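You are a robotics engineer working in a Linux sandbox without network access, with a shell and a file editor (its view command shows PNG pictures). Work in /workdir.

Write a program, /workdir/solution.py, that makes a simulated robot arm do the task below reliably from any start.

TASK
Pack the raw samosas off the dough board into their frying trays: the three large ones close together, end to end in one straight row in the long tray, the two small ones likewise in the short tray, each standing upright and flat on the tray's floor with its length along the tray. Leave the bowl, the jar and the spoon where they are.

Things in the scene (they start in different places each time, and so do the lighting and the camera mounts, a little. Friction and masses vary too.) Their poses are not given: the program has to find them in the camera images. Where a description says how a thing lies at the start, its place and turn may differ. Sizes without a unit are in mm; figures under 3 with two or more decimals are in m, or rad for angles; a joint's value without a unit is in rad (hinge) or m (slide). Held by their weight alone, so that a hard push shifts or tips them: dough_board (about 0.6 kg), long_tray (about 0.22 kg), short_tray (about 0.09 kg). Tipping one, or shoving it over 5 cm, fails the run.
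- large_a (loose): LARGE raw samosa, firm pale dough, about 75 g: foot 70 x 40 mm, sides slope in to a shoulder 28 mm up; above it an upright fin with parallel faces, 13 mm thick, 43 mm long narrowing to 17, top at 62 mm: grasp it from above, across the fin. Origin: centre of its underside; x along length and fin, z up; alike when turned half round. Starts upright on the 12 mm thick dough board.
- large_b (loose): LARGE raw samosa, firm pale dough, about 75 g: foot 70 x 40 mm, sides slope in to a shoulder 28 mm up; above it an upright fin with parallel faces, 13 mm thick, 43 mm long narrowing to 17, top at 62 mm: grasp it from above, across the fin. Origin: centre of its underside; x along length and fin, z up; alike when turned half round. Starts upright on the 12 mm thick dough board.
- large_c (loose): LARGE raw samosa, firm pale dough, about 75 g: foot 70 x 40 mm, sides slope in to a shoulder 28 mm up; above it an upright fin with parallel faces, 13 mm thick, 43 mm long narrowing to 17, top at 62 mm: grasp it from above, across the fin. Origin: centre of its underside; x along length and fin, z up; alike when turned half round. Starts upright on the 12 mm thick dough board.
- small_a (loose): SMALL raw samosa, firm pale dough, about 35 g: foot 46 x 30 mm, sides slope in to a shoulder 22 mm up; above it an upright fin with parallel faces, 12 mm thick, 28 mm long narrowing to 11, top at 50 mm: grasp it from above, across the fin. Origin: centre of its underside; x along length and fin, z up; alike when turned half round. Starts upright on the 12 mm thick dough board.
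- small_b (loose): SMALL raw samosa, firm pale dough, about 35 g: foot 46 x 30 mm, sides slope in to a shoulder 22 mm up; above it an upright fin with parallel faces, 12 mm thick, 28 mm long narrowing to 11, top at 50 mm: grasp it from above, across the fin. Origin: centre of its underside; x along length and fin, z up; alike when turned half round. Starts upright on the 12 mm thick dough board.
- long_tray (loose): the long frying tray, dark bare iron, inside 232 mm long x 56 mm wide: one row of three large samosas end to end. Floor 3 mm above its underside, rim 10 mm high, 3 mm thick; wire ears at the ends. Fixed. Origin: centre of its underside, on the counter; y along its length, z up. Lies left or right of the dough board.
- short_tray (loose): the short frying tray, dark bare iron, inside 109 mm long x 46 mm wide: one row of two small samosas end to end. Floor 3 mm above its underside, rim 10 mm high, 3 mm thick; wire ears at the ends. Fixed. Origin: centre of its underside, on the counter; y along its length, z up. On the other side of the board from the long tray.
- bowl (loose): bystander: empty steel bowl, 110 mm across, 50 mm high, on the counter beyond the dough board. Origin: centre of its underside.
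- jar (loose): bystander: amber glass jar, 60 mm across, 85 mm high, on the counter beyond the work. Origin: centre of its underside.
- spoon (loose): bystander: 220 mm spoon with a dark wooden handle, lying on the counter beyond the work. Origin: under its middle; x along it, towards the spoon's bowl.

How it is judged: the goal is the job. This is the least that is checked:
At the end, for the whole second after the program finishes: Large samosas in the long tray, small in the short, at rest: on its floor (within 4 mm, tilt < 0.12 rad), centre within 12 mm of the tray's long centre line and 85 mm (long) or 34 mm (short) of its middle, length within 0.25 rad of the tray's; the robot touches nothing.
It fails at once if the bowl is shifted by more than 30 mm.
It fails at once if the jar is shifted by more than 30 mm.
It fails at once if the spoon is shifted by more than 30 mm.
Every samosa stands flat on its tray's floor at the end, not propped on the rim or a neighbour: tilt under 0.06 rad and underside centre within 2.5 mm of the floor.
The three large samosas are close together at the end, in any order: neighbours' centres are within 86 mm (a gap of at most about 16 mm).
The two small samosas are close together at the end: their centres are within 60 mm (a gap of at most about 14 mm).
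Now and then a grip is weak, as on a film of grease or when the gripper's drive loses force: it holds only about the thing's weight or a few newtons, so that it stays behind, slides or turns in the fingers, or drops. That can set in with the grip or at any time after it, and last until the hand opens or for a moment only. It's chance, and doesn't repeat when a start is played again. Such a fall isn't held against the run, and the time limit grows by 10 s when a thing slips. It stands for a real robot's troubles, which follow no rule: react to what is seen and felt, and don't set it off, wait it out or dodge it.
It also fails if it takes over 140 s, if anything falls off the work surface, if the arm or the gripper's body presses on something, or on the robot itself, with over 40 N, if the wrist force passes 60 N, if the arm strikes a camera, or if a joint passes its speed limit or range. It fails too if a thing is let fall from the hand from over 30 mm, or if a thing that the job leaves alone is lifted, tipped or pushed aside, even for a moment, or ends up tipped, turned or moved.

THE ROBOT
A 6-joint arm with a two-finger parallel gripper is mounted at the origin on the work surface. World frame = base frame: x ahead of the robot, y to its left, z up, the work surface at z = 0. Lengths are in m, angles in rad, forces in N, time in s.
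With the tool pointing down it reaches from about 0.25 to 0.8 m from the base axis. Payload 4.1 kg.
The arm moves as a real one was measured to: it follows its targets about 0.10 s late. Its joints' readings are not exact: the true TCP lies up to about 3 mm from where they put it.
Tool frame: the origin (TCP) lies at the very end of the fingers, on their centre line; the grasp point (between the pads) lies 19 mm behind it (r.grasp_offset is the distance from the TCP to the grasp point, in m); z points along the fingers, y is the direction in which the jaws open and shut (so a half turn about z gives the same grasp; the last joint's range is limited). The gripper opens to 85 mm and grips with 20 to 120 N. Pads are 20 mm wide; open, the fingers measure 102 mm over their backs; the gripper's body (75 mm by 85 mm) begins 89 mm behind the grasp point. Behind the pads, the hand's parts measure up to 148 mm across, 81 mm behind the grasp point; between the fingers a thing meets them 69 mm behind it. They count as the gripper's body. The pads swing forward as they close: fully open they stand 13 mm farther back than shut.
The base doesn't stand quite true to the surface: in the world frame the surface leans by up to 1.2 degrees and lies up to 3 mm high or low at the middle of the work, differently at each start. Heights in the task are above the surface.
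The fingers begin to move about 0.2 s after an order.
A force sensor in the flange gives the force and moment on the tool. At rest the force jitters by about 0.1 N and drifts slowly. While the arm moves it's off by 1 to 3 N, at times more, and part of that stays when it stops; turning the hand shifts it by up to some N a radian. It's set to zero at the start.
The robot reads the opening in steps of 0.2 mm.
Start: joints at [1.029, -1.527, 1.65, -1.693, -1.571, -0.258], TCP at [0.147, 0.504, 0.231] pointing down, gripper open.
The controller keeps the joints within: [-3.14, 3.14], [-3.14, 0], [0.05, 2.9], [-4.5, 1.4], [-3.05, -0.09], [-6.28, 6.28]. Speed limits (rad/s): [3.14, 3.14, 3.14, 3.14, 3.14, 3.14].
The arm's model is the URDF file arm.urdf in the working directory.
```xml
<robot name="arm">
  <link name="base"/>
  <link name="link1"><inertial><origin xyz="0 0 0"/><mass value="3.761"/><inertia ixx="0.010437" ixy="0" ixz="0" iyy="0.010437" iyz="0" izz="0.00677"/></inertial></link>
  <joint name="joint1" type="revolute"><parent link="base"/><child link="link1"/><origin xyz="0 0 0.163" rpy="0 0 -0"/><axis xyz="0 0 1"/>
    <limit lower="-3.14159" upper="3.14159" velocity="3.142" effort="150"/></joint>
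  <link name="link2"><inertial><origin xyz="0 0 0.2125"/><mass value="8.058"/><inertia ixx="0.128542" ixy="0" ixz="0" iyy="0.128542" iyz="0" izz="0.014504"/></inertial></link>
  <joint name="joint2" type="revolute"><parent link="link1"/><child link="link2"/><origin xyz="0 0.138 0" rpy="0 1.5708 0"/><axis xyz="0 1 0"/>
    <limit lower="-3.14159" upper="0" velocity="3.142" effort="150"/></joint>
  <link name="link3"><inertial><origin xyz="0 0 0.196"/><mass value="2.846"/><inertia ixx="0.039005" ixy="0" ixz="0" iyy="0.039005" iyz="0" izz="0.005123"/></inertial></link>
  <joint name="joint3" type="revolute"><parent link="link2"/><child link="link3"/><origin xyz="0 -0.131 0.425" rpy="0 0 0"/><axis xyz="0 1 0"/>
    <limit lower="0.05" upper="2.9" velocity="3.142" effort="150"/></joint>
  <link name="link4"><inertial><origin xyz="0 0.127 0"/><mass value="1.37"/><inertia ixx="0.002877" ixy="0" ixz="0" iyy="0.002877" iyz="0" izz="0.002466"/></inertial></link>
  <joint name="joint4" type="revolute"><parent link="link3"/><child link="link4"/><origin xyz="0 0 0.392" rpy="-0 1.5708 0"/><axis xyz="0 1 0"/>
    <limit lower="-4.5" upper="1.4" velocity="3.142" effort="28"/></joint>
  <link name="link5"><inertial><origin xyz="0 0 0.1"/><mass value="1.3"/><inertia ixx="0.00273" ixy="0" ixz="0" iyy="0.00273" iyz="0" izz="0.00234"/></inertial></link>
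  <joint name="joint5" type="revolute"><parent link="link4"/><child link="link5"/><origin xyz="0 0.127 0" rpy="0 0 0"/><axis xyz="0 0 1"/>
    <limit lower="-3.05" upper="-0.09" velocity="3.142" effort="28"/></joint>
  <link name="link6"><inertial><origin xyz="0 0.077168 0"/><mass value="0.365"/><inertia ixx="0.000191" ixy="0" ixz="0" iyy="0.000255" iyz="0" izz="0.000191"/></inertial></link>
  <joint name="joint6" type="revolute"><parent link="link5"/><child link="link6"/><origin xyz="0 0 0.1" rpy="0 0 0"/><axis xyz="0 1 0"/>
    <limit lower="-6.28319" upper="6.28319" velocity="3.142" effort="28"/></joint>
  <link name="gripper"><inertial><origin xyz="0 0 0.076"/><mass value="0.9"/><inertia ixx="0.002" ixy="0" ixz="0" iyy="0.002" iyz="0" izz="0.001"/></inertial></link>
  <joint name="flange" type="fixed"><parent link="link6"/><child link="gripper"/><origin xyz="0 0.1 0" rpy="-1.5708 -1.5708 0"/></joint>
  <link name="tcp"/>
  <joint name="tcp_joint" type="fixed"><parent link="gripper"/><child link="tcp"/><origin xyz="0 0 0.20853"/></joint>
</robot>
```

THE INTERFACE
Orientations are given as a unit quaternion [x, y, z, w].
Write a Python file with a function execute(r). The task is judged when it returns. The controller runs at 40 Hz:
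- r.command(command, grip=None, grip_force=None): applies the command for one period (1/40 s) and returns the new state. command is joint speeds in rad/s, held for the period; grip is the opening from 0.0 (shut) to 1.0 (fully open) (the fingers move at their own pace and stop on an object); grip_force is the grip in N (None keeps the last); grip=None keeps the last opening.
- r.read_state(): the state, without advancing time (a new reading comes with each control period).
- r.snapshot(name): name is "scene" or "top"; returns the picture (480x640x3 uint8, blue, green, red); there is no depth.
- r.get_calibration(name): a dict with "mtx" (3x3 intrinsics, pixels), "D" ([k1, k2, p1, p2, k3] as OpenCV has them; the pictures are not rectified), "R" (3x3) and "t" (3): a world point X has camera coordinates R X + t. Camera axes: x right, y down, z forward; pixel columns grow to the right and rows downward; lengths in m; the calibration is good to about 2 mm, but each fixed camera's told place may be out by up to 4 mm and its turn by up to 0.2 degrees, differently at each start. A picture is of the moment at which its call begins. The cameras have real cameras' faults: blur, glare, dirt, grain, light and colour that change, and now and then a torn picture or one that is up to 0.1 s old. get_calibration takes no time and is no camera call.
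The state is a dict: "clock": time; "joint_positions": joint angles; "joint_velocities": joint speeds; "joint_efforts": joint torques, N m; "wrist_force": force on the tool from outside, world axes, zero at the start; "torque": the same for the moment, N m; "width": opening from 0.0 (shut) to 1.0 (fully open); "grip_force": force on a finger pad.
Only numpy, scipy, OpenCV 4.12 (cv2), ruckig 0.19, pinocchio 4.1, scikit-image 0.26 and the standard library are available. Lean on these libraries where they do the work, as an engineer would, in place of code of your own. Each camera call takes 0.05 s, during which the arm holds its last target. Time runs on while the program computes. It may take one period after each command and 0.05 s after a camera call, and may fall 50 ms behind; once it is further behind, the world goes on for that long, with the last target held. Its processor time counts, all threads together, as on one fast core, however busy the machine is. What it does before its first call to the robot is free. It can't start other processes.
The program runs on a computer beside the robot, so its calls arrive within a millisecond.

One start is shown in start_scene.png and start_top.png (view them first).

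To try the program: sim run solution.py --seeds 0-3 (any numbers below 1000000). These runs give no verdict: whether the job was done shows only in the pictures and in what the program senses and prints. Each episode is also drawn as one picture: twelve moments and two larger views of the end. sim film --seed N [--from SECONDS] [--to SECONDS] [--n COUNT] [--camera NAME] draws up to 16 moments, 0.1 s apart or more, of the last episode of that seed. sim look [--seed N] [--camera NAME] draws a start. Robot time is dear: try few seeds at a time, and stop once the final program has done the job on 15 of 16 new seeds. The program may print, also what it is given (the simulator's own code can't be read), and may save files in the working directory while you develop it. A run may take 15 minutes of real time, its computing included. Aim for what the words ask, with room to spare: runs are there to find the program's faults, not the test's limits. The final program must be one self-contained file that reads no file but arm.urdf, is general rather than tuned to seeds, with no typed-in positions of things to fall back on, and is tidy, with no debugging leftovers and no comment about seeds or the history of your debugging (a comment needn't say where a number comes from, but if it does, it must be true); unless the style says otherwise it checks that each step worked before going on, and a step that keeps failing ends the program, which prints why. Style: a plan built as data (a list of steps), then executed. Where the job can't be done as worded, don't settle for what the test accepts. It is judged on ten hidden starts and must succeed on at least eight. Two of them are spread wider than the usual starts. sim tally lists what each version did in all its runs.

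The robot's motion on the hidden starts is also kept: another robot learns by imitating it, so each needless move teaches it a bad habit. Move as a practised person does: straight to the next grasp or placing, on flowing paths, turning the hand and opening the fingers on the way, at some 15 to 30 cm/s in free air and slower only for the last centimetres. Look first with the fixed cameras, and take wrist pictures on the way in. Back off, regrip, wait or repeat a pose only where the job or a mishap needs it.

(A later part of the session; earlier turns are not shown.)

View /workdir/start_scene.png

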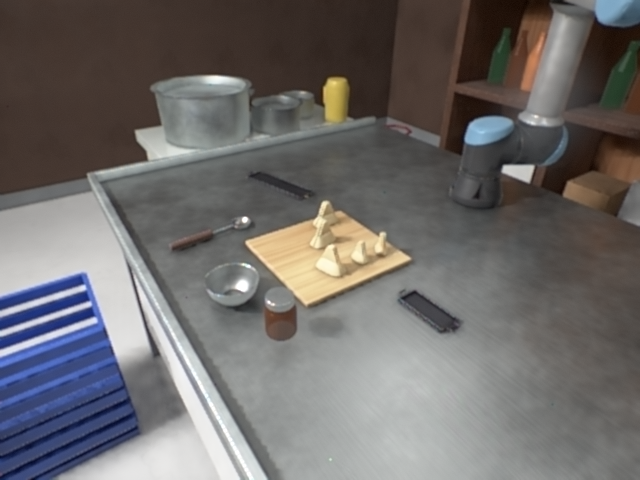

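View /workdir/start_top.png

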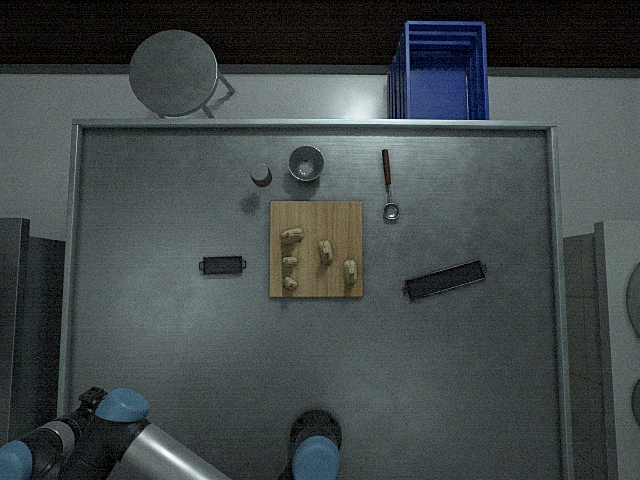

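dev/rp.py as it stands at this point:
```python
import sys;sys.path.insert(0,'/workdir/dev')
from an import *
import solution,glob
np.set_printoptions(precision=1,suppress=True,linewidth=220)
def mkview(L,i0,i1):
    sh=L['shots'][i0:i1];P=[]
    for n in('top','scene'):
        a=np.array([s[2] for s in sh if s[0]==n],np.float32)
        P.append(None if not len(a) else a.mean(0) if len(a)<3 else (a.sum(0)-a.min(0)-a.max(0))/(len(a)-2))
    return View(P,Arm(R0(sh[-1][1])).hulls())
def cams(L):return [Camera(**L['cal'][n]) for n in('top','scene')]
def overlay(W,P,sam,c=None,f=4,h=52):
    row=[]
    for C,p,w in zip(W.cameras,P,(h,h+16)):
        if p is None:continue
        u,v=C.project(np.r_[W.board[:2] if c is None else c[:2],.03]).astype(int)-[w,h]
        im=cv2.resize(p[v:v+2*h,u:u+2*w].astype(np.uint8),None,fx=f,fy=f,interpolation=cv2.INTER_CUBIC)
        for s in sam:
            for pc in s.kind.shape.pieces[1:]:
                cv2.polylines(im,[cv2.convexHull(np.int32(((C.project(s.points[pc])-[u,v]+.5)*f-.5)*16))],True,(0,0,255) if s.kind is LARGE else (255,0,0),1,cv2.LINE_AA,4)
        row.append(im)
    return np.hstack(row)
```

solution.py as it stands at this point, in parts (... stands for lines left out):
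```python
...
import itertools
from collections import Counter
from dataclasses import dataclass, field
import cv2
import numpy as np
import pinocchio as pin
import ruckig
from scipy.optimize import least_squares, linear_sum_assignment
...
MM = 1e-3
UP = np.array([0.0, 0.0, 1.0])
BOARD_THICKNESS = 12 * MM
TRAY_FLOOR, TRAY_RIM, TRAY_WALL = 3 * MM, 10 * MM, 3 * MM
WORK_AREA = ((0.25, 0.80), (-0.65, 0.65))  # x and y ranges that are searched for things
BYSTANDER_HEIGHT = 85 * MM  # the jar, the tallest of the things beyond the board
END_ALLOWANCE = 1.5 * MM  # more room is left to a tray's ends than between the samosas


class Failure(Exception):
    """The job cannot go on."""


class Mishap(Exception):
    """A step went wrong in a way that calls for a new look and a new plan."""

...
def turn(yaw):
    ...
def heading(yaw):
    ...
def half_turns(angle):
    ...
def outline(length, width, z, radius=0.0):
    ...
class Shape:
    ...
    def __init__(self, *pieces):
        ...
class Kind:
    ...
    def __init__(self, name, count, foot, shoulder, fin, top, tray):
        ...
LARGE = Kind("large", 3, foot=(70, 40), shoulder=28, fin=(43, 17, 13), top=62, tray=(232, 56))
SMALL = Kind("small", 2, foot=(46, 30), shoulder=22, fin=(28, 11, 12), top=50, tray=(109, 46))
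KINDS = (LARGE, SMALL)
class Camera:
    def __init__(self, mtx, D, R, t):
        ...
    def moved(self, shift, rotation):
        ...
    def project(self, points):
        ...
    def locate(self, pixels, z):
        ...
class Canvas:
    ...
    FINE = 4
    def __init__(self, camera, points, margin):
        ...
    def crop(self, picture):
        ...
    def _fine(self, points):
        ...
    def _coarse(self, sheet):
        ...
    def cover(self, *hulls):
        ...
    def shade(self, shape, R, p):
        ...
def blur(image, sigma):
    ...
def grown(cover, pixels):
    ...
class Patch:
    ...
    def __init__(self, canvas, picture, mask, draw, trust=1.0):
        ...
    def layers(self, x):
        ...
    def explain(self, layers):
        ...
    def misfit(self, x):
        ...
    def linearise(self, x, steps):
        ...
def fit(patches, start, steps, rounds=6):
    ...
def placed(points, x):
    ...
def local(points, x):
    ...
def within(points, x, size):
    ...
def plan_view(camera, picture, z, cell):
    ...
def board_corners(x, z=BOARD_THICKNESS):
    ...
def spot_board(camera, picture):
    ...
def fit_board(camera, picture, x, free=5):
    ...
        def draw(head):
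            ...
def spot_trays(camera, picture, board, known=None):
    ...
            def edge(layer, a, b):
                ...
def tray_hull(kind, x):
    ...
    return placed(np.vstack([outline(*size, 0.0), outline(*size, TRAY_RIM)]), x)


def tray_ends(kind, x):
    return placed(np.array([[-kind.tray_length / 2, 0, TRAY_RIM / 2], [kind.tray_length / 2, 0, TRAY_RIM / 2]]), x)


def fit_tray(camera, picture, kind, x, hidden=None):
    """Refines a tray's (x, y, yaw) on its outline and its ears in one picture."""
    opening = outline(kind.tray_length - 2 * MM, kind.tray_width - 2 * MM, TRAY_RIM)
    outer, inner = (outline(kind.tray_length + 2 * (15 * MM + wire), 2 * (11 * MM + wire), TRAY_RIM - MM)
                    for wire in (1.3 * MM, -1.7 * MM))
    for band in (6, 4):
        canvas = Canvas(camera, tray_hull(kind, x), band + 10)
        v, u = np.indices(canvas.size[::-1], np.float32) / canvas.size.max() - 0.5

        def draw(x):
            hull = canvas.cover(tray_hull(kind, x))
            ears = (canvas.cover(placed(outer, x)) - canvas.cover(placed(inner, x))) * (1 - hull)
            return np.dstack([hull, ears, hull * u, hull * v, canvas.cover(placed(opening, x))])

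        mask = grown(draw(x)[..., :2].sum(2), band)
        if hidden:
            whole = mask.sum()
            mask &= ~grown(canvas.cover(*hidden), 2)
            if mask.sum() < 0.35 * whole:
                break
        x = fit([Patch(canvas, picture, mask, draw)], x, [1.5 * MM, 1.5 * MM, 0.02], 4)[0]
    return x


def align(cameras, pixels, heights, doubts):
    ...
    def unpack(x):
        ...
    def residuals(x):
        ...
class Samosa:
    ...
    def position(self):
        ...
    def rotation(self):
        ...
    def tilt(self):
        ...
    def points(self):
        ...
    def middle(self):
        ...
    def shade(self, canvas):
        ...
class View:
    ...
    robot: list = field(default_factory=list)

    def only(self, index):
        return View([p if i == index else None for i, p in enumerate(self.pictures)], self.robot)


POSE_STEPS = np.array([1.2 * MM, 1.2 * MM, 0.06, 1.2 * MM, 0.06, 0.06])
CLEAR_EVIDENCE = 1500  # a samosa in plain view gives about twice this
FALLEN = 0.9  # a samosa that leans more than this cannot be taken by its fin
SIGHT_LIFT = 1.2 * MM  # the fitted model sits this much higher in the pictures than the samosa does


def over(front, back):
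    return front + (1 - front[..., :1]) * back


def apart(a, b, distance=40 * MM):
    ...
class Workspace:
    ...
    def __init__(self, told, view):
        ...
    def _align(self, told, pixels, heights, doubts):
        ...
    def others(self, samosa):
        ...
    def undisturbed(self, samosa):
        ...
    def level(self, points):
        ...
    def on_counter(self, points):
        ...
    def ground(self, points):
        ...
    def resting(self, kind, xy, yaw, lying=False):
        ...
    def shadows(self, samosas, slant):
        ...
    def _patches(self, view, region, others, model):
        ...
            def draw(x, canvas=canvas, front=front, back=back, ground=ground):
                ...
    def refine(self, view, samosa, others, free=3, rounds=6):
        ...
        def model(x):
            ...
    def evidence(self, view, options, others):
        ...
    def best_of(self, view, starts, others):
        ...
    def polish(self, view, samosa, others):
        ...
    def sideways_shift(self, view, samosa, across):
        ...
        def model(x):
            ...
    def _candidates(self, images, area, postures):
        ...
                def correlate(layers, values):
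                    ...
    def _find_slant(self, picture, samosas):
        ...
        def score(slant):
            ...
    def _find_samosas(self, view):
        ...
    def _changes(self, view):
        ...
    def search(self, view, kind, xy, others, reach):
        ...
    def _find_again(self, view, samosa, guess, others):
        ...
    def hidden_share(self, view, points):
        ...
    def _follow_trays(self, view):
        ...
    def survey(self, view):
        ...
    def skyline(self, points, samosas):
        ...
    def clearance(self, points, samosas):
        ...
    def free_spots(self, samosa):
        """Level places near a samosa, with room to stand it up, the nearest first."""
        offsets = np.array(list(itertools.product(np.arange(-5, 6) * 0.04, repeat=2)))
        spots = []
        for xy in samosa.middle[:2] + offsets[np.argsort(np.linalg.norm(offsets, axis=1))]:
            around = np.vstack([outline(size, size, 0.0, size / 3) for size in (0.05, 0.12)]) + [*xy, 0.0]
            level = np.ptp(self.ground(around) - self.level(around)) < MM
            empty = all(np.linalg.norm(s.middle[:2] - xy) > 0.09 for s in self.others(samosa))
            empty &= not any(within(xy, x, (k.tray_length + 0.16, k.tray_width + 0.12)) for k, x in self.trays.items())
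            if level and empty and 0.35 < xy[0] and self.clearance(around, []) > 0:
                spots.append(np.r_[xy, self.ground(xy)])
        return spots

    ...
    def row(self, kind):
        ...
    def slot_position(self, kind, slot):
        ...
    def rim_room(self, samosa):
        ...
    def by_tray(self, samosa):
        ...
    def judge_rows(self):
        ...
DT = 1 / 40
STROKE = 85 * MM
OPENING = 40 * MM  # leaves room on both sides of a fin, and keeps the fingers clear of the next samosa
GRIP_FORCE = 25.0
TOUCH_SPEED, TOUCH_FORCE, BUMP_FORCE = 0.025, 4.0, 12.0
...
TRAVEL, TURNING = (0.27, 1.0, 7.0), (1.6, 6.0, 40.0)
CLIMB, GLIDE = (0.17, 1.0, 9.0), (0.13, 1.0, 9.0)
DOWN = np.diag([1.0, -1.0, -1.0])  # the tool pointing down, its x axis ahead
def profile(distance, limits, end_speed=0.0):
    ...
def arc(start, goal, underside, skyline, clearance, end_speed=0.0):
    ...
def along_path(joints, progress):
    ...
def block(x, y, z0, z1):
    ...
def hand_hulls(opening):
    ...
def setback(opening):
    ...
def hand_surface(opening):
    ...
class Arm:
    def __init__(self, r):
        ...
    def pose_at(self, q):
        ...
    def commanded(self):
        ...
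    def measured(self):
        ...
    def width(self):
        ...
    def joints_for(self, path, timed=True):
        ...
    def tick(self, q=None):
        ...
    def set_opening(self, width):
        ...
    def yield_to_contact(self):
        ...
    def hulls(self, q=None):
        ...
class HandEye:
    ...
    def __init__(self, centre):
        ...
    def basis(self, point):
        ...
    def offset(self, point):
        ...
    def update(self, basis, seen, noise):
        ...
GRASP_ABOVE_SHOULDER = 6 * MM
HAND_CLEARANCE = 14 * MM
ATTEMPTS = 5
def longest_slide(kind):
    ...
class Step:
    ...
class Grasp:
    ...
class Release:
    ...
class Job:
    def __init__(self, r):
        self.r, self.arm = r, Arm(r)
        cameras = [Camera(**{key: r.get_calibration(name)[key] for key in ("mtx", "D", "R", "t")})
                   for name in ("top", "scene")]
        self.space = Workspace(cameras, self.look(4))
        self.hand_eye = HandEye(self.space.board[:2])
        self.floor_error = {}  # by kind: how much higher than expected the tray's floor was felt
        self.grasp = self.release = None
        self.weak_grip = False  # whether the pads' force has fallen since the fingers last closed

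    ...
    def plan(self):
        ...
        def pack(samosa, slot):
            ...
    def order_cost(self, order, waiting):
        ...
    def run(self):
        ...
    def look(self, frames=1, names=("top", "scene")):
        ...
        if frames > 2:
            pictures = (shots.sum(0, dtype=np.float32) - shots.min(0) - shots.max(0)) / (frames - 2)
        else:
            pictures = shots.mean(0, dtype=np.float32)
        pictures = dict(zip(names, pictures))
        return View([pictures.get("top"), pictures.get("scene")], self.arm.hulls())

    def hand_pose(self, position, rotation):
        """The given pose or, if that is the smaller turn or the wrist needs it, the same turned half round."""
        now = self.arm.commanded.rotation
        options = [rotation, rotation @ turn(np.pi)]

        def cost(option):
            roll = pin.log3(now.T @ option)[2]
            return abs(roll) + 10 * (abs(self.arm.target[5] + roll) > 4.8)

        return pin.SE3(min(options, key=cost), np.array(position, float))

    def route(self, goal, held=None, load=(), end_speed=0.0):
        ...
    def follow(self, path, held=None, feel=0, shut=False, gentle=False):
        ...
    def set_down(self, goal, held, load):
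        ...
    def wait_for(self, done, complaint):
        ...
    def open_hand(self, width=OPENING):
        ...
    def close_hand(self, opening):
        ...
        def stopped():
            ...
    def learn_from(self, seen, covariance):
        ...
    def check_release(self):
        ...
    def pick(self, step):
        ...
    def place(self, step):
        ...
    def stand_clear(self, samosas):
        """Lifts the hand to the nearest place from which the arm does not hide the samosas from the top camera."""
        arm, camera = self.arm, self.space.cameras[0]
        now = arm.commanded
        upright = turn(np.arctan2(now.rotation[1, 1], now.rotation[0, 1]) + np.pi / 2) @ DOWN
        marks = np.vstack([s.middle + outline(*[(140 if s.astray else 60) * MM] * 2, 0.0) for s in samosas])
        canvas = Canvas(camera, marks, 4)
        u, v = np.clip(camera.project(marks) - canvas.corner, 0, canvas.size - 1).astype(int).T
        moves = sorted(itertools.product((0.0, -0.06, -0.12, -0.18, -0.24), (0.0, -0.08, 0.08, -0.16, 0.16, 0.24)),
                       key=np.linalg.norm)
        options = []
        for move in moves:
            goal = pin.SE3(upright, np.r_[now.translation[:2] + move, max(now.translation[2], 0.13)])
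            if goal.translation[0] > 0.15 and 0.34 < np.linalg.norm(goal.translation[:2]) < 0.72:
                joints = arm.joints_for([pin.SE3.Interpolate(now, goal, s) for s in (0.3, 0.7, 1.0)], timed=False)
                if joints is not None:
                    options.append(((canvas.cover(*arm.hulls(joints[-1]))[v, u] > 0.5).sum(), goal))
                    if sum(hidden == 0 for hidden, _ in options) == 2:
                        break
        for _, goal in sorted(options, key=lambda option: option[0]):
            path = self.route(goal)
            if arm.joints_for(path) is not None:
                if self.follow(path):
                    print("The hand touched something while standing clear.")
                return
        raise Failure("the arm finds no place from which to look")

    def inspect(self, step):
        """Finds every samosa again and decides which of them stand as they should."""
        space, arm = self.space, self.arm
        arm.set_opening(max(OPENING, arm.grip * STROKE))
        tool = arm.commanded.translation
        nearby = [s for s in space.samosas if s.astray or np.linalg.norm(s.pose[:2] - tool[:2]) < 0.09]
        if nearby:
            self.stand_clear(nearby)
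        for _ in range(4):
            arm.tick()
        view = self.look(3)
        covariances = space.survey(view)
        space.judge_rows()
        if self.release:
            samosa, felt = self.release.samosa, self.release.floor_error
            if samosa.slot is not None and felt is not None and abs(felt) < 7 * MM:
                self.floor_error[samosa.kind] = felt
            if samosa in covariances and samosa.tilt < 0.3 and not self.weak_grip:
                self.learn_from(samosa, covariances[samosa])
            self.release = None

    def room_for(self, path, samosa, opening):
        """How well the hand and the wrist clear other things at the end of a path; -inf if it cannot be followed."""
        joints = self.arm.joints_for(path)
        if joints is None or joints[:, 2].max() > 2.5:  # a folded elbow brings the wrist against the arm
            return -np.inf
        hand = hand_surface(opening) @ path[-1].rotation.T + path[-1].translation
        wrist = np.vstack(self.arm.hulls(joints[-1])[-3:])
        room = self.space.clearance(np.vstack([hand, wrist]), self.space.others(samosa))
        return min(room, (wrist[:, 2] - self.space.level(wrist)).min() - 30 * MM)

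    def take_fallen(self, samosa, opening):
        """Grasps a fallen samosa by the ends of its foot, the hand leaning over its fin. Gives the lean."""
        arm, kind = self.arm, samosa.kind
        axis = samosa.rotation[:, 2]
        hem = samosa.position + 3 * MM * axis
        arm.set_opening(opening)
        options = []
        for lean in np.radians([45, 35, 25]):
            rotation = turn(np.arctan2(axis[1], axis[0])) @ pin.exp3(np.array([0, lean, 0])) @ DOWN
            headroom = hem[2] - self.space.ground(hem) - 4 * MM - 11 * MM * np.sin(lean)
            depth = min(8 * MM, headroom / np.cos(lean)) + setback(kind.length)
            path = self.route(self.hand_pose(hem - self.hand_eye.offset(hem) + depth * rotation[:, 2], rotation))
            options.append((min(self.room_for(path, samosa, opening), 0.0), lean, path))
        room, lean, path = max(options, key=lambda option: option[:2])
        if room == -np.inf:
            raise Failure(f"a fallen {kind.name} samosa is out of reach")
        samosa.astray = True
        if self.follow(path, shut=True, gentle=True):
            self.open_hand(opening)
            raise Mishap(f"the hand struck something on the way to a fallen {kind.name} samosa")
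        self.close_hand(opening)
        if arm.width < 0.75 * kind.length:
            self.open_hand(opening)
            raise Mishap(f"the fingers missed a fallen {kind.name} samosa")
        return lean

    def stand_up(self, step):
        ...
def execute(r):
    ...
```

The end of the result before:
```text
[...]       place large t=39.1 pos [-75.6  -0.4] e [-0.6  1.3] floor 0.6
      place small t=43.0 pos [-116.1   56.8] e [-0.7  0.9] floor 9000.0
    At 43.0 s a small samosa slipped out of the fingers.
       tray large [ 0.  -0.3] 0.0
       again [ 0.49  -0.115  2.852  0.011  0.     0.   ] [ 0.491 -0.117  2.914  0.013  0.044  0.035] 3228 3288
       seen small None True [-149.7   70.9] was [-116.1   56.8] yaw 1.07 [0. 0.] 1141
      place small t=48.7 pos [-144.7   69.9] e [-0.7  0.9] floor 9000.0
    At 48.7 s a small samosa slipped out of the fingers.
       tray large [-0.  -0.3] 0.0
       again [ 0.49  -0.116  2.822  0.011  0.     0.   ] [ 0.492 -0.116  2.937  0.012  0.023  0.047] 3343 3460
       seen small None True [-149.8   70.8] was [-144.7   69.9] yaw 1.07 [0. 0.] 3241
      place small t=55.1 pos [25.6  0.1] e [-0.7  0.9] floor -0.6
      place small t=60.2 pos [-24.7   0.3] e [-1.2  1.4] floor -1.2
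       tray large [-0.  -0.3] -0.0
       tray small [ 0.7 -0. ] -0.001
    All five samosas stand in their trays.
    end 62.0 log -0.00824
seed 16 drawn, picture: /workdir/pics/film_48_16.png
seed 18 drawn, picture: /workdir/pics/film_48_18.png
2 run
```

```bash
cd /workdir; cat > dev/t10.py <<'E'
from rp import *
import time,collections
L=load('0.01358');W=Workspace(cams(L),mkview(L,0,8))
class Fake:
    def __init__(s,q):s.q=q.copy();s.w=.47;s.stop=0;s.t=0
    def read_state(s):return dict(clock=s.t,joint_positions=s.q.copy(),wrist_force=np.zeros(3),width=s.w,grip_force=25)
    def command(s,c,grip=None,grip_force=None):
        s.q+=c*DT;s.t+=DT;s.w+=np.clip(max(grip,s.stop)-s.w,-.04,.04);return s.read_state()
rng=np.random.default_rng(0);res=collections.Counter();e=[e for e in L['ev'] if e[0]=='stand_up'][-1]
q0=[st for c,g,st in L['states'] if st['clock']<e[1]][-1]['joint_positions']
for s,(p,sl) in zip(W.samosas,[x for x in L['ev'] if x[2]<=e[1]][-1][6]):s.pose,s.slot=p.copy(),sl
base=[s.pose.copy() for s in W.samosas];s=W.samosas[e[5]]
for i in range(120):
    if i:
        while True:
            s.pose=W.resting(LARGE,np.array([rng.uniform(.4,.66),rng.uniform(-.45,.45)]),rng.uniform(0,6.28),True).pose
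            if all(apart(s,o,.07) for o in W.others(s)):break
    j=Job.__new__(Job);j.r=Fake(q0);j.r.stop=.8;j.arm=Arm(j.r);j.space=W;j.hand_eye=HandEye(W.board[:2]);j.weak_grip=False
    p=s.pose.copy();t=time.time()
    try:j.stand_up(Step('stand_up',s));j.stand_clear([s]);r='ok'
    except (Failure,Mishap) as x:r=str(x)
    res[r]+=1
    if r!='ok' or time.time()-t>1.5:print(i,r,p[:3]*[1e3,1e3,57],round(time.time()-t,1),len(W.free_spots(Samosa(LARGE,p))))
print(res)
E
python dev/t10.py; sim film --seed 21 --from 22 --to 23.4 --n 8;  sim film --seed 16 --from 59 --to 65 --n 16
```

```text
0 there is no room to stand a fallen large samosa up [ 636.5 -273.9   55.4] 0.1 0
51 a fallen large samosa is out of reach [438.9  -0.8 266.4] 0.0 18
66 the arm finds no place from which to look [463.9 270.1  80.7] 0.1 23
90 a fallen large samosa is out of reach [458.5  74.3 249.2] 0.0 28
91 a fallen large samosa is out of reach [ 455.1 -173.   256.3] 0.0 22
Counter({'ok': 115, 'a fallen large samosa is out of reach': 3, 'there is no room to stand a fallen large samosa up': 1, 'the arm finds no place from which to look': 1})
picture: /workdir/pics/part_2_21.png
picture: /workdir/pics/part_3_16.png
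```

View /workdir/pics/part_2_21.png

View /workdir/pics/part_3_16.png

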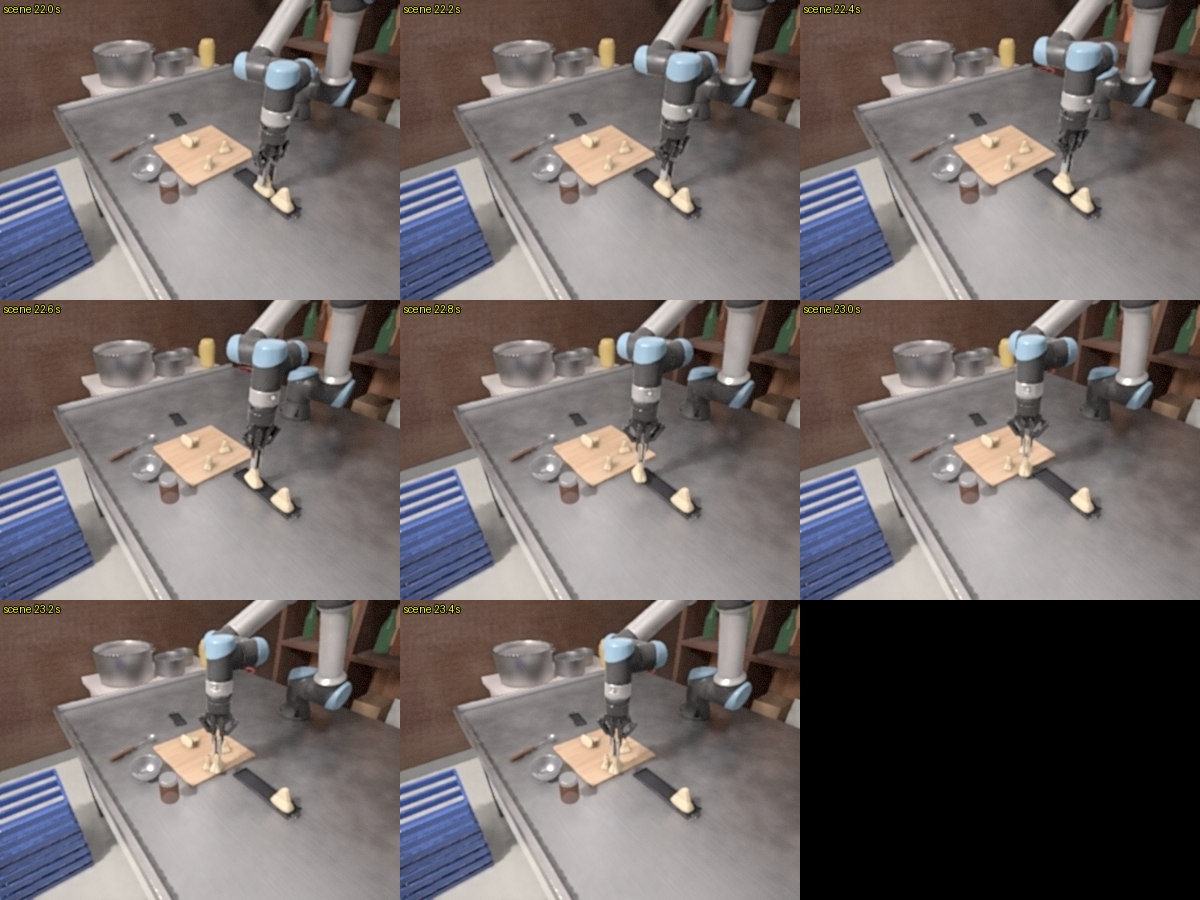

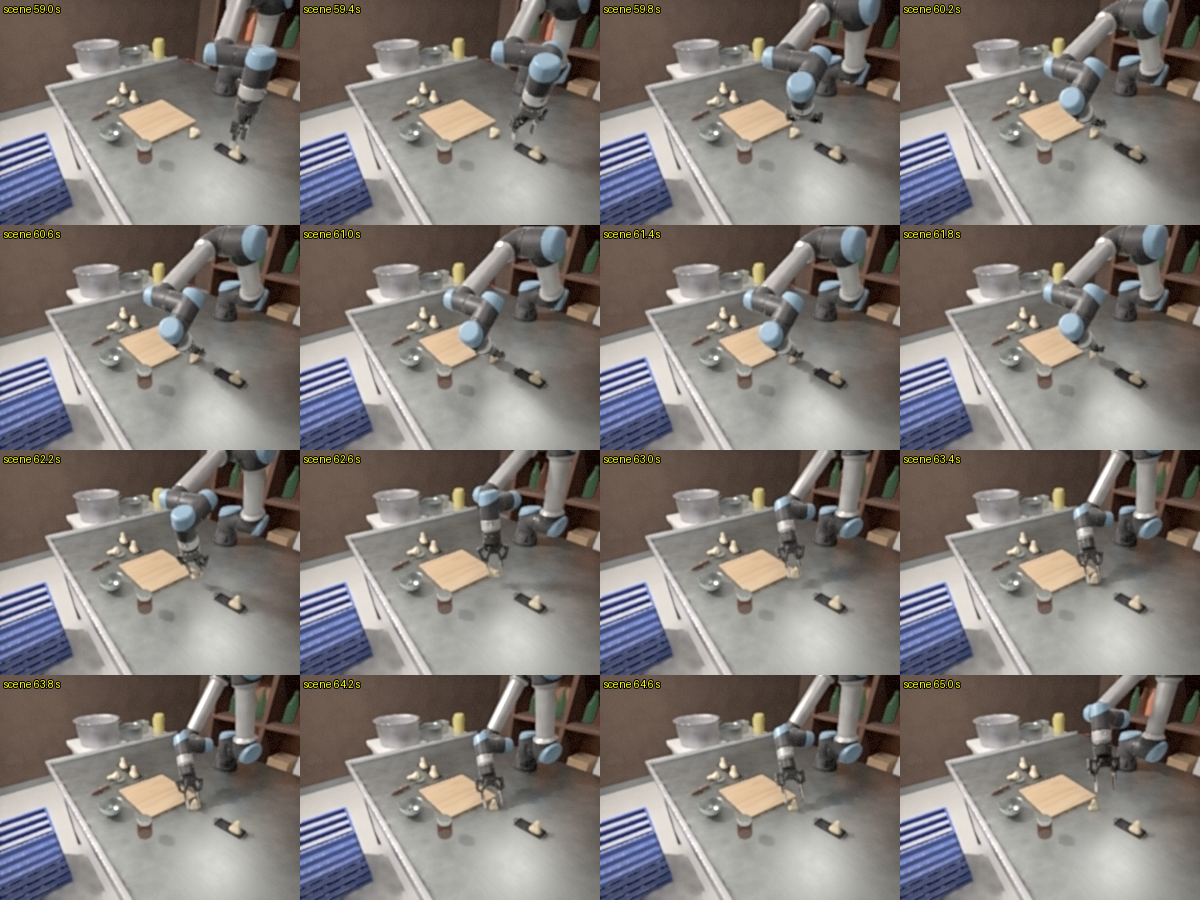

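```bash
cd /workdir; python - <<'E'
s=open('dev/part1.py').read()
s=s.replace("np.arange(-5, 6) * 0.04","np.arange(-8, 9) * 0.04")
s=s.replace('''            if level and empty and 0.35 < xy[0] and self.clearance(around, []) > 0:
''','''            hither = within(xy, self.board, self.board[3:]) or 0.35 < xy[0] < self.board[0] - 0.03
            if level and empty and hither:
''').replace('"""Level places near a samosa, with room to stand it up, the nearest first."""','"""Level places with room to stand a samosa up, on the board or on the robot\'s side of it, nearest first."""')
s=s.replace('''        if hidden:
            whole = mask.sum()
            mask &= ~grown(canvas.cover(*hidden), 2)
            if mask.sum() < 0.35 * whole:
                break
''','''        mask &= ~grown(canvas.cover(*hidden), 2)
        if mask.sum() < 200:
            break
''').replace("x, hidden=None):","x, hidden=()):").replace("on its outline and its ears in one picture.","on its outline and its ears in one picture, leaving out the `hidden` hulls.")
s=s.replace("# a samosa in plain view gives about twice this","# a samosa in plain view gives well over this")
s=s.replace("# the fitted model sits this much higher in the pictures than the samosa does","# the scene camera sees a samosa a little higher than the plain model has it")
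s=s.replace('''class Failure(Exception)''','''class Failure(Exception)''')
open('dev/part1.py','w').write(s)
s=open('dev/part2.py').read()
s=s.replace("np.radians([45, 35, 25])","np.radians([45, 35, 25, 12])").replace("joints[:, 2].max() > 2.5:","joints[:, 2].max() > 2.55:")
s=s.replace('''        self.space = Workspace(cameras, self.look(4))
''','''        self.space = self.first_look(cameras)
''').replace('''    def hand_pose(self''','''    def first_look(self, cameras):
        for frames in (4, 8):
            try:
                return Workspace(cameras, self.look(frames))
            except Failure as failure:
                print(f"Looking again, as {failure}.")
        return Workspace(cameras, self.look(12))

    def hand_pose(self''')
a=s.index("        options = []\n        for move in moves");b=s.index("    def inspect")
s=s[:a]+'''        goals = [pin.SE3(upright, np.r_[now.translation[:2] + move, max(now.translation[2], 0.13)]) for move in moves]
        best = np.inf, None
        for goal in goals:
            if goal.translation[0] < 0.15 or not 0.34 < np.linalg.norm(goal.translation[:2]) < 0.72:
                continue
            joints = arm.joints_for([pin.SE3.Interpolate(now, goal, s) for s in (0.3, 0.7, 1.0)], timed=False)
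            hidden = np.inf if joints is None else (canvas.cover(*arm.hulls(joints[-1]))[v, u] > 0.5).sum()
            if hidden < best[0] and arm.joints_for(path := self.route(goal)) is not None:
                best = hidden, path
                if hidden == 0:
                    break
        if best[1] is None:
            raise Failure("the arm finds no place from which to look")
        if self.follow(best[1]):
            print("The hand touched something while standing clear.")

'''+s[b:]
open('dev/part2.py','w').write(s)
E
cat > dev/build.sh <<'E'
cd /workdir; cat dev/part1.py dev/part2.py > dev/full.py; grep -v '# DEV$' dev/full.py > solution.py
cat dev/full.py dev/tail.py > dev/logged.py; cat dev/full.py dev/tip.py dev/tail.py > dev/logged_tip.py; cat dev/full.py dev/drop.py dev/tail.py > dev/logged_drop.py
E
sh dev/build.sh; python dev/t10.py; python - <<'E'
import sys;sys.path.insert(0,'/workdir/dev')
from rp import *
T=trace(load('0.01358'));print(T[(T[:,0]>12.4)&(T[:,0]<13.3)][:,[0,6,9,10,11]].T)
E
awk 'length>120{print FILENAME": "FNR": "length}' solution.py; sed -n '/^# -* the job/,$p' solution.py
```

```text
Counter({'ok': 120})
[[12.4 12.4 12.5 12.5 12.5 12.5 12.6 12.6 12.6 12.7 12.7 12.7 12.8 12.8 12.8 12.8 12.9 12.9 12.9 12.9 13.  13.  13.  13.  13.1 13.1 13.1 13.1 13.2 13.2 13.2 13.2 13.3 13.3]
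 [37.2 37.2 37.2 37.2 37.2 37.2 37.2 37.2 37.4 37.4 37.4 37.4 37.6 38.  38.3 38.9 40.1 41.8 44.  46.8 50.  53.5 57.3 61.1 64.9 68.4 71.7 74.4 76.7 78.5 79.7 80.5 80.9 81.2]
 [ 0.2  0.4  0.3  0.4  0.6  0.4  0.4  5.9  1.4  1.9  1.6  0.9  9.3  1.9 -1.6 -1.8 -1.7 -1.8 -2.  -1.5 -1.2 -0.6 -1.  -0.9  0.  -0.2 -0.2  0.6  0.8  1.4  0.6  0.5  0.2 -0.3]
 [37.6 34.1 30.3 26.6 22.9 19.1 15.4 12.  11.5 11.5 11.5 11.5 11.5 11.5 11.7 12.7 12.7 12.8 12.8 12.8 12.8 12.8 12.8 12.8 12.8 12.7 12.3  7.6  2.1  0.3  0.   0.   0.   0. ]
 [ 0.   0.   0.   0.   0.   0.   0.  18.7 23.5 23.5 23.5 23.3 31.1 31.5 27.9  7.   6.5  3.9  3.7  3.4  3.2  2.9  2.7  2.5  2.2  2.5  3.   0.   0.   0.   0.   0.   0.   0. ]]
solution.py: 763: 123
solution.py: 948: 122
solution.py: 1445: 121
# ---------------------------------------------------------------- the job

GRASP_ABOVE_SHOULDER = 6 * MM
HAND_CLEARANCE = 14 * MM
ATTEMPTS = 5


def longest_slide(kind):
    """How much lower than it was taken a samosa can hang before it drops; it is carried that high above things."""
    return kind.top - kind.shoulder - GRASP_ABOVE_SHOULDER + 4 * MM


@dataclass
class Step:
    action: str  # a method of Job
    samosa: Samosa = None
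    slot: int = None


@dataclass
class Grasp:
    """The fingers centre a fin between them; along it, it sits off centre by `along - basis @ terms`."""
    along: float
    basis: np.ndarray
    height: float  # of the TCP over the samosa's underside


@dataclass
class Release:
    """A samosa just set down; it will be seen at `origin + basis @ terms`."""
    samosa: Samosa
    origin: np.ndarray
    basis: np.ndarray
    floor_error: float  # None if the touch told nothing of the floor


class Job:
    def __init__(self, r):
        self.r, self.arm = r, Arm(r)
        cameras = [Camera(**{key: r.get_calibration(name)[key] for key in ("mtx", "D", "R", "t")})
                   for name in ("top", "scene")]
        self.space = self.first_look(cameras)
        self.hand_eye = HandEye(self.space.board[:2])
        self.floor_error = {}  # by kind: how much higher than expected the tray's floor was felt
        self.grasp = self.release = None
        self.weak_grip = False  # whether the pads' force has fallen since the fingers last closed

    # ------------------------------------------------------------ planning

    def plan(self):
        """The steps that remain. Samosas that are badly placed in a tray come first, fallen ones last.
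        The rows are filled from their far ends, so that nothing is carried over them."""
        space, steps = self.space, []
        waiting = [s for s in space.samosas if s.slot is None]
        slots = {kind: [k for k in reversed(range(kind.count)) if k not in space.row(kind)] for kind in KINDS}

        def pack(samosa, slot):
            steps.extend([Step("pick", samosa), Step("place", samosa, slot)])
            waiting.remove(samosa)
            slots[samosa.kind].remove(slot)

        for samosa in [s for s in waiting if space.by_tray(s)]:
            if samosa.tilt > FALLEN:
                return steps + [Step("stand_up", samosa), Step("inspect")]
            along = local(samosa.middle, space.trays[samosa.kind])[0]
            pack(samosa, min(slots[samosa.kind], key=lambda k: abs(space.slot_position(samosa.kind, k)[0] - along)))
        for kind in KINDS:
            upright = [s for s in waiting if s.kind is kind and s.tilt <= FALLEN]
            for samosa in min(itertools.permutations(upright), key=lambda order: self.order_cost(order, waiting)):
                pack(samosa, slots[kind][0])
        steps += [Step("stand_up", samosa) for samosa in waiting[:1]]
        return steps + [Step("inspect")] if steps else []

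    def order_cost(self, order, waiting):
        """Prefers orders that need no lifting over other samosas, and that begin with a small turn:
        until the hand-eye offset is known, a turn makes an error of it."""
        cost = 0.0
        for i, samosa in enumerate(order):
            tray = self.space.trays[samosa.kind]
            way = np.linspace(samosa.pose[:2], tray[:2], 30)
            left = [s for s in waiting if s not in order[:i + 1]]
            cost += any(np.linalg.norm(way - s.pose[:2], axis=1).min() < 55 * MM for s in left)
            cost += abs(half_turns(samosa.pose[2] - tray[2])) * (2.0, 0.5, 0.0)[i]
        return cost

    def run(self):
        steps, attempts = self.plan(), Counter()
        while steps:
            step = steps.pop(0)
            attempts[step.action, step.samosa] += 1
            if attempts[step.action, step.samosa] > (ATTEMPTS if step.samosa else 3 * ATTEMPTS):
                raise Failure(f"the step '{step.action}' keeps failing")
            try:
                getattr(self, step.action)(step)
            except Mishap as mishap:
                print(f"At {self.arm.state['clock']:.1f} s {mishap}.")
                steps = [Step("inspect")]
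                continue
            if step.action == "inspect":
                steps = self.plan()

    # ------------------------------------------------------------ looking and moving

    def look(self, frames=1, names=("top", "scene")):
        """Pictures from the named cameras; a trimmed mean of several drops grain and torn frames."""
        shots = np.array([[self.r.snapshot(name) for name in names] for _ in range(frames)])
        self.arm.state = self.r.read_state()
        if frames > 2:
            pictures = (shots.sum(0, dtype=np.float32) - shots.min(0) - shots.max(0)) / (frames - 2)
        else:
            pictures = shots.mean(0, dtype=np.float32)
        pictures = dict(zip(names, pictures))
        return View([pictures.get("top"), pictures.get("scene")], self.arm.hulls())

    def first_look(self, cameras):
        for frames in (4, 8):
            try:
                return Workspace(cameras, self.look(frames))
            except Failure as failure:
                print(f"Looking again, as {failure}.")
        return Workspace(cameras, self.look(12))

    def hand_pose(self, position, rotation):
        """The given pose or, if that is the smaller turn or the wrist needs it, the same turned half round."""
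        now = self.arm.commanded.rotation
        options = [rotation, rotation @ turn(np.pi)]

        def cost(option):
            roll = pin.log3(now.T @ option)[2]
            return abs(roll) + 10 * (abs(self.arm.target[5] + roll) > 4.8)

        return pin.SE3(min(options, key=cost), np.array(position, float))

    def route(self, goal, held=None, load=(), end_speed=0.0):
        """Tool poses to the goal over whatever is in the way; `load` outlines the held samosa in the tool's frame."""
        space = self.space
        underside = np.vstack([hand_surface(self.arm.width if held else self.arm.grip * STROKE), *load])
        return arc(self.arm.commanded, goal, underside, lambda points: space.skyline(points, space.others(held)),
                   longest_slide(held.kind) if held else HAND_CLEARANCE, end_speed)

    def follow(self, path, held=None, feel=0, shut=False, gentle=False):
        """Follows a path, minding the grip on a held samosa and the force on the tool. In its last `feel`
        periods a light touch from below ends it. Tells whether it was ended by a contact. The last
        centimetres down are taken slowly if `gentle`, or if a weak grip may have let the samosa slide."""
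        arm, joints = self.arm, self.arm.joints_for(path)
        if joints is None:
            raise Failure(f"the arm cannot reach {path[-1].translation.round(3)}")
        joints = np.vstack([arm.target, joints])
        z = [pose.translation[2] for pose in [arm.commanded] + path]
        forces, width, progress = [arm.state["wrist_force"]], arm.width, 0.0
        slow_zone = z[-1] + 32 * MM + feel * TOUCH_SPEED * DT / 2
        while progress < len(path):
            i, pace = int(progress), 1.0
            if (gentle or held and self.weak_grip) and z[i] > z[i + 1]:
                speed = 1.5 * TOUCH_SPEED + 4.0 * max(0.0, z[i] - slow_zone)
                pace = min(1.0, speed * DT / (z[i] - z[i + 1]))
            if shut and len(path) - i == 2:
                arm.set_opening(0.0)  # the fingers start late, when the arm has settled
            progress += pace
            arm.tick(along_path(joints, progress))
            forces.append(arm.state["wrist_force"])
            if held and arm.width < width - 6 * MM:
                held.pose[:2], held.astray = arm.measured.translation[:2], True
                for step in np.linspace(pace, 0, 10)[1:]:
                    progress += step
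                    arm.tick(along_path(joints, progress))
                raise Mishap(f"a {held.kind.name} samosa slipped out of the fingers")
            self.weak_grip |= bool(held) and arm.state["grip_force"] < GRIP_FORCE / 2
            change = forces[-1] - np.median(forces[-12:-2] or forces[:1], 0)
            touch = len(path) - i <= feel and change[2] > TOUCH_FORCE
            if i > 10 and (touch or np.linalg.norm(change) > BUMP_FORCE):
                arm.yield_to_contact()
                return True
        return False

    def set_down(self, goal, held, load):
        """Carries a samosa to just above the goal and lowers it until it touches. Tells whether it did."""
        above = pin.SE3(goal.rotation, goal.translation + 11 * MM * UP)
        feel = [pin.SE3(goal.rotation, above.translation - depth * UP)
                for depth in np.arange(0, 24 * MM, TOUCH_SPEED * DT)[1:]]
        for attempt in range(3):
            path = self.route(above, held, load, TOUCH_SPEED) + feel
            touched = self.follow(path, held, len(feel), gentle=attempt > 0)
            short = self.arm.measured.translation - goal.translation
            if short[2] < longest_slide(held.kind) + 5 * MM and np.linalg.norm(short[:2]) < 10 * MM:
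                return touched
            print(f"A {held.kind.name} samosa met something on its way; lifting it higher.")
            now = self.arm.commanded
            self.follow([pin.SE3(now.rotation, now.translation + z * UP) for z in profile(20 * MM, CLIMB)], held)
        raise Failure(f"a {held.kind.name} samosa keeps striking something too high up to be let go")

    def wait_for(self, done, complaint):
        for _ in range(int(3 / DT)):
            if done():
                return
            self.arm.tick()
        raise Failure(complaint)

    def open_hand(self, width=OPENING):
        """Opens the fingers, and waits only until they have let go."""
        arm, before = self.arm, self.arm.width
        arm.set_opening(width)
        arm.tick()
        self.wait_for(lambda: arm.width > min(before + 5 * MM, width - 3 * MM), "the fingers do not open")

    def close_hand(self, opening):
        """Waits until the closing fingers, which stood at `opening`, have stopped."""
        arm, widths, self.weak_grip = self.arm, [], False

        def stopped():
            widths.append(arm.width)
            moved = widths[-1] < opening - 4 * MM or len(widths) > 30
            return moved and len(widths) > 1 and widths[-2] - widths[-1] < 0.5 * MM

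        self.wait_for(stopped, "the fingers do not stop")

    def learn_from(self, seen, covariance):
        """Updates the hand-eye offset from where the samosa last set down is seen."""
        release, self.release = self.release, None
        along = heading(seen.pose[2])
        noise = 4 * covariance[:2, :2] + (0.7 * MM) ** 2 * np.eye(2) + (1.0 * MM) ** 2 * np.outer(along, along)
        self.hand_eye.update(release.basis, seen.pose[:2] - release.origin, noise)

    def check_release(self):
        """Looks at the samosa last set down, now that the arm is out of the way."""
        space, samosa = self.space, self.release.samosa
        view = self.look()
        seen, covariance = space.refine(view, samosa, space.others(samosa))
        shift = seen.pose[:2] - samosa.pose[:2]
        if np.linalg.norm(shift) > 12 * MM:
            self.release = None  # a bad picture or a bad placing; the inspection will tell
            return
        doubt = (3 * MM) ** 2 * np.eye(2)
        samosa.pose[:2] += doubt @ np.linalg.solve(doubt + 4 * covariance[:2, :2], shift)
        self.learn_from(seen, covariance)

    # ------------------------------------------------------------ the steps

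    def pick(self, step):
        """Grasps a samosa across its fin."""
        samosa, arm, kind = step.samosa, self.arm, step.samosa.kind
        height = kind.shoulder + GRASP_ABOVE_SHOULDER
        fin = samosa.position + samosa.rotation[:, 2] * height
        goal = self.hand_pose(fin - self.hand_eye.offset(fin), samosa.rotation @ DOWN)
        arm.set_opening(OPENING)
        if self.follow(self.route(goal), shut=True, gentle=not self.space.undisturbed(samosa)):
            samosa.astray = True
            self.open_hand()
            raise Mishap(f"the fingers struck something on the way to a {kind.name} samosa")
        if self.release:
            self.check_release()
        self.close_hand(OPENING)
        width = arm.width
        if not -4 * MM < width - kind.fin_thickness < 3 * MM:
            samosa.astray = True
            self.open_hand()
            raise Mishap(f"the fingers closed to {width / MM:.0f} mm, not on a {kind.name} samosa's fin")
        tool = arm.measured
        along, across = tool.rotation[:, 0], tool.rotation[:2, 1]
        slid = self.space.sideways_shift(self.look(names=["scene"]), samosa, across)
        if slid:
            shift, variance = slid
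            self.hand_eye.update(across[None] @ self.hand_eye.basis(fin), shift + across @ (fin - tool.translation)[:2],
                                 variance + (1.3 * MM) ** 2)
        self.grasp = Grasp(along @ (fin - tool.translation), along[:2] @ self.hand_eye.basis(fin), height)

    def place(self, step):
        """Sets the held samosa down in its slot."""
        samosa, space, kind = step.samosa, self.space, step.samosa.kind
        grasp, tray = self.grasp, space.trays[kind]
        spot = placed(np.array([space.slot_position(kind, step.slot)[0], 0.0, 0.0]), tray)
        floor = space.level(spot) + TRAY_FLOOR
        # An error in the counter's lean makes one tray higher than expected and the other lower.
        error = self.floor_error.get(kind, -0.7 * sum(self.floor_error.values()))
        goal = self.hand_pose([*spot[:2], floor + grasp.height + error], turn(tray[2]) @ DOWN)
        along = goal.rotation[:2, 0]
        basis = self.hand_eye.basis(spot) - np.outer(along, grasp.basis)
        goal.translation[:2] -= grasp.along * along + basis @ self.hand_eye.terms
        foot = outline(kind.length, kind.width, grasp.height, 0.35 * kind.width)
        touched = self.set_down(goal, samosa, [foot, (foot + np.roll(foot, 1, 0)) / 2, foot * [0.4, 0.4, 1]])
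        tool = self.arm.measured.translation
        self.open_hand()
        early = tool[2] - goal.translation[2]
        felt = error + early if touched and not self.weak_grip else None
        self.release = Release(samosa, tool[:2] + grasp.along * along, basis, felt)
        samosa.pose = np.array([*(self.release.origin + basis @ self.hand_eye.terms), tray[2], floor, 0.0, 0.0])
        if not touched or early > 4.5 * MM:
            samosa.astray = True
            raise Mishap(f"a {kind.name} samosa " + (f"touched down {early / MM:.0f} mm early" if touched
                                                     else "did not touch the tray's floor"))
        if felt is not None:
            self.floor_error[kind] = felt
        samosa.slot = step.slot

    def stand_clear(self, samosas):
        """Lifts the hand to the nearest place from which the arm does not hide the samosas from the top camera."""
        arm, camera = self.arm, self.space.cameras[0]
        now = arm.commanded
        upright = turn(np.arctan2(now.rotation[1, 1], now.rotation[0, 1]) + np.pi / 2) @ DOWN
        marks = np.vstack([s.middle + outline(*[(140 if s.astray else 60) * MM] * 2, 0.0) for s in samosas])
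        canvas = Canvas(camera, marks, 4)
        u, v = np.clip(camera.project(marks) - canvas.corner, 0, canvas.size - 1).astype(int).T
        moves = sorted(itertools.product((0.0, -0.06, -0.12, -0.18, -0.24), (0.0, -0.08, 0.08, -0.16, 0.16, 0.24)),
                       key=np.linalg.norm)
        goals = [pin.SE3(upright, np.r_[now.translation[:2] + move, max(now.translation[2], 0.13)]) for move in moves]
        best = np.inf, None
        for goal in goals:
            if goal.translation[0] < 0.15 or not 0.34 < np.linalg.norm(goal.translation[:2]) < 0.72:
                continue
            joints = arm.joints_for([pin.SE3.Interpolate(now, goal, s) for s in (0.3, 0.7, 1.0)], timed=False)
            hidden = np.inf if joints is None else (canvas.cover(*arm.hulls(joints[-1]))[v, u] > 0.5).sum()
            if hidden < best[0] and arm.joints_for(path := self.route(goal)) is not None:
                best = hidden, path
                if hidden == 0:
                    break
        if best[1] is None:
            raise Failure("the arm finds no place from which to look")
        if self.follow(best[1]):
            print("The hand touched something while standing clear.")

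    def inspect(self, step):
        """Finds every samosa again and decides which of them stand as they should."""
        space, arm = self.space, self.arm
        arm.set_opening(max(OPENING, arm.grip * STROKE))
        tool = arm.commanded.translation
        nearby = [s for s in space.samosas if s.astray or np.linalg.norm(s.pose[:2] - tool[:2]) < 0.09]
        if nearby:
            self.stand_clear(nearby)
        for _ in range(4):
            arm.tick()
        view = self.look(3)
        covariances = space.survey(view)
        space.judge_rows()
        if self.release:
            samosa, felt = self.release.samosa, self.release.floor_error
            if samosa.slot is not None and felt is not None and abs(felt) < 7 * MM:
                self.floor_error[samosa.kind] = felt
            if samosa in covariances and samosa.tilt < 0.3 and not self.weak_grip:
                self.learn_from(samosa, covariances[samosa])
            self.release = None

    def room_for(self, path, samosa, opening):
        """How well the hand and the wrist clear other things at the end of a path; -inf if it cannot be followed."""
        joints = self.arm.joints_for(path)
        if joints is None or joints[:, 2].max() > 2.55:  # a folded elbow brings the wrist against the arm
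            return -np.inf
        hand = hand_surface(opening) @ path[-1].rotation.T + path[-1].translation
        wrist = np.vstack(self.arm.hulls(joints[-1])[-3:])
        room = self.space.clearance(np.vstack([hand, wrist]), self.space.others(samosa))
        return min(room, (wrist[:, 2] - self.space.level(wrist)).min() - 30 * MM)

    def take_fallen(self, samosa, opening):
        """Grasps a fallen samosa by the ends of its foot, the hand leaning over its fin. Gives the lean."""
        arm, kind = self.arm, samosa.kind
        axis = samosa.rotation[:, 2]
        hem = samosa.position + 3 * MM * axis
        arm.set_opening(opening)
        options = []
        for lean in np.radians([45, 35, 25, 12]):
            rotation = turn(np.arctan2(axis[1], axis[0])) @ pin.exp3(np.array([0, lean, 0])) @ DOWN
            headroom = hem[2] - self.space.ground(hem) - 4 * MM - 11 * MM * np.sin(lean)
            depth = min(8 * MM, headroom / np.cos(lean)) + setback(kind.length)
            path = self.route(self.hand_pose(hem - self.hand_eye.offset(hem) + depth * rotation[:, 2], rotation))
            options.append((min(self.room_for(path, samosa, opening), 0.0), lean, path))
        room, lean, path = max(options, key=lambda option: option[:2])
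        if room == -np.inf:
            raise Failure(f"a fallen {kind.name} samosa is out of reach")
        samosa.astray = True
        if self.follow(path, shut=True, gentle=True):
            self.open_hand(opening)
            raise Mishap(f"the hand struck something on the way to a fallen {kind.name} samosa")
        self.close_hand(opening)
        if arm.width < 0.75 * kind.length:
            self.open_hand(opening)
            raise Mishap(f"the fingers missed a fallen {kind.name} samosa")
        return lean

    def stand_up(self, step):
        """Takes a fallen samosa, swings the hand over to lean the other way, and sets it on its foot."""
        samosa, arm, space, kind = step.samosa, self.arm, self.space, step.samosa.kind
        opening = min(kind.length + 24 * MM, STROKE)
        lean = self.take_fallen(samosa, opening)
        tool, hinge = arm.commanded, np.cross(samosa.rotation[:, 2], UP)
        load = (samosa.points - tool.translation - self.hand_eye.offset(samosa.pose)) @ tool.rotation
        swing = pin.exp3(hinge / np.linalg.norm(hinge) * min(samosa.tilt, lean + np.radians(42)))
        for spot, spin in itertools.product(space.free_spots(samosa)[:12], np.radians([0, 45, -45, 90, -90, 135, -135])):
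            rotation = turn(spin) @ swing @ tool.rotation
            lowest = (np.vstack([load, hand_surface(arm.width)]) @ rotation[2]).min()
            goal = pin.SE3(rotation, spot - lowest * UP)
            if self.room_for(self.route(goal, samosa, [load]), samosa, opening) > 5 * MM:
                break
        else:
            self.open_hand(opening)
            raise Failure(f"there is no room to stand a fallen {kind.name} samosa up")
        self.set_down(goal, samosa, [load])
        self.open_hand(opening)
        samosa.pose = space.resting(kind, spot, samosa.pose[2] + spin).pose
        for _ in range(8):  # it rocks onto its foot
            arm.tick()


def execute(r):
    try:
        Job(r).run()
        print("All five samosas stand in their trays.")
    except Failure as failure:
        print(f"Stopped: {failure}.")
```

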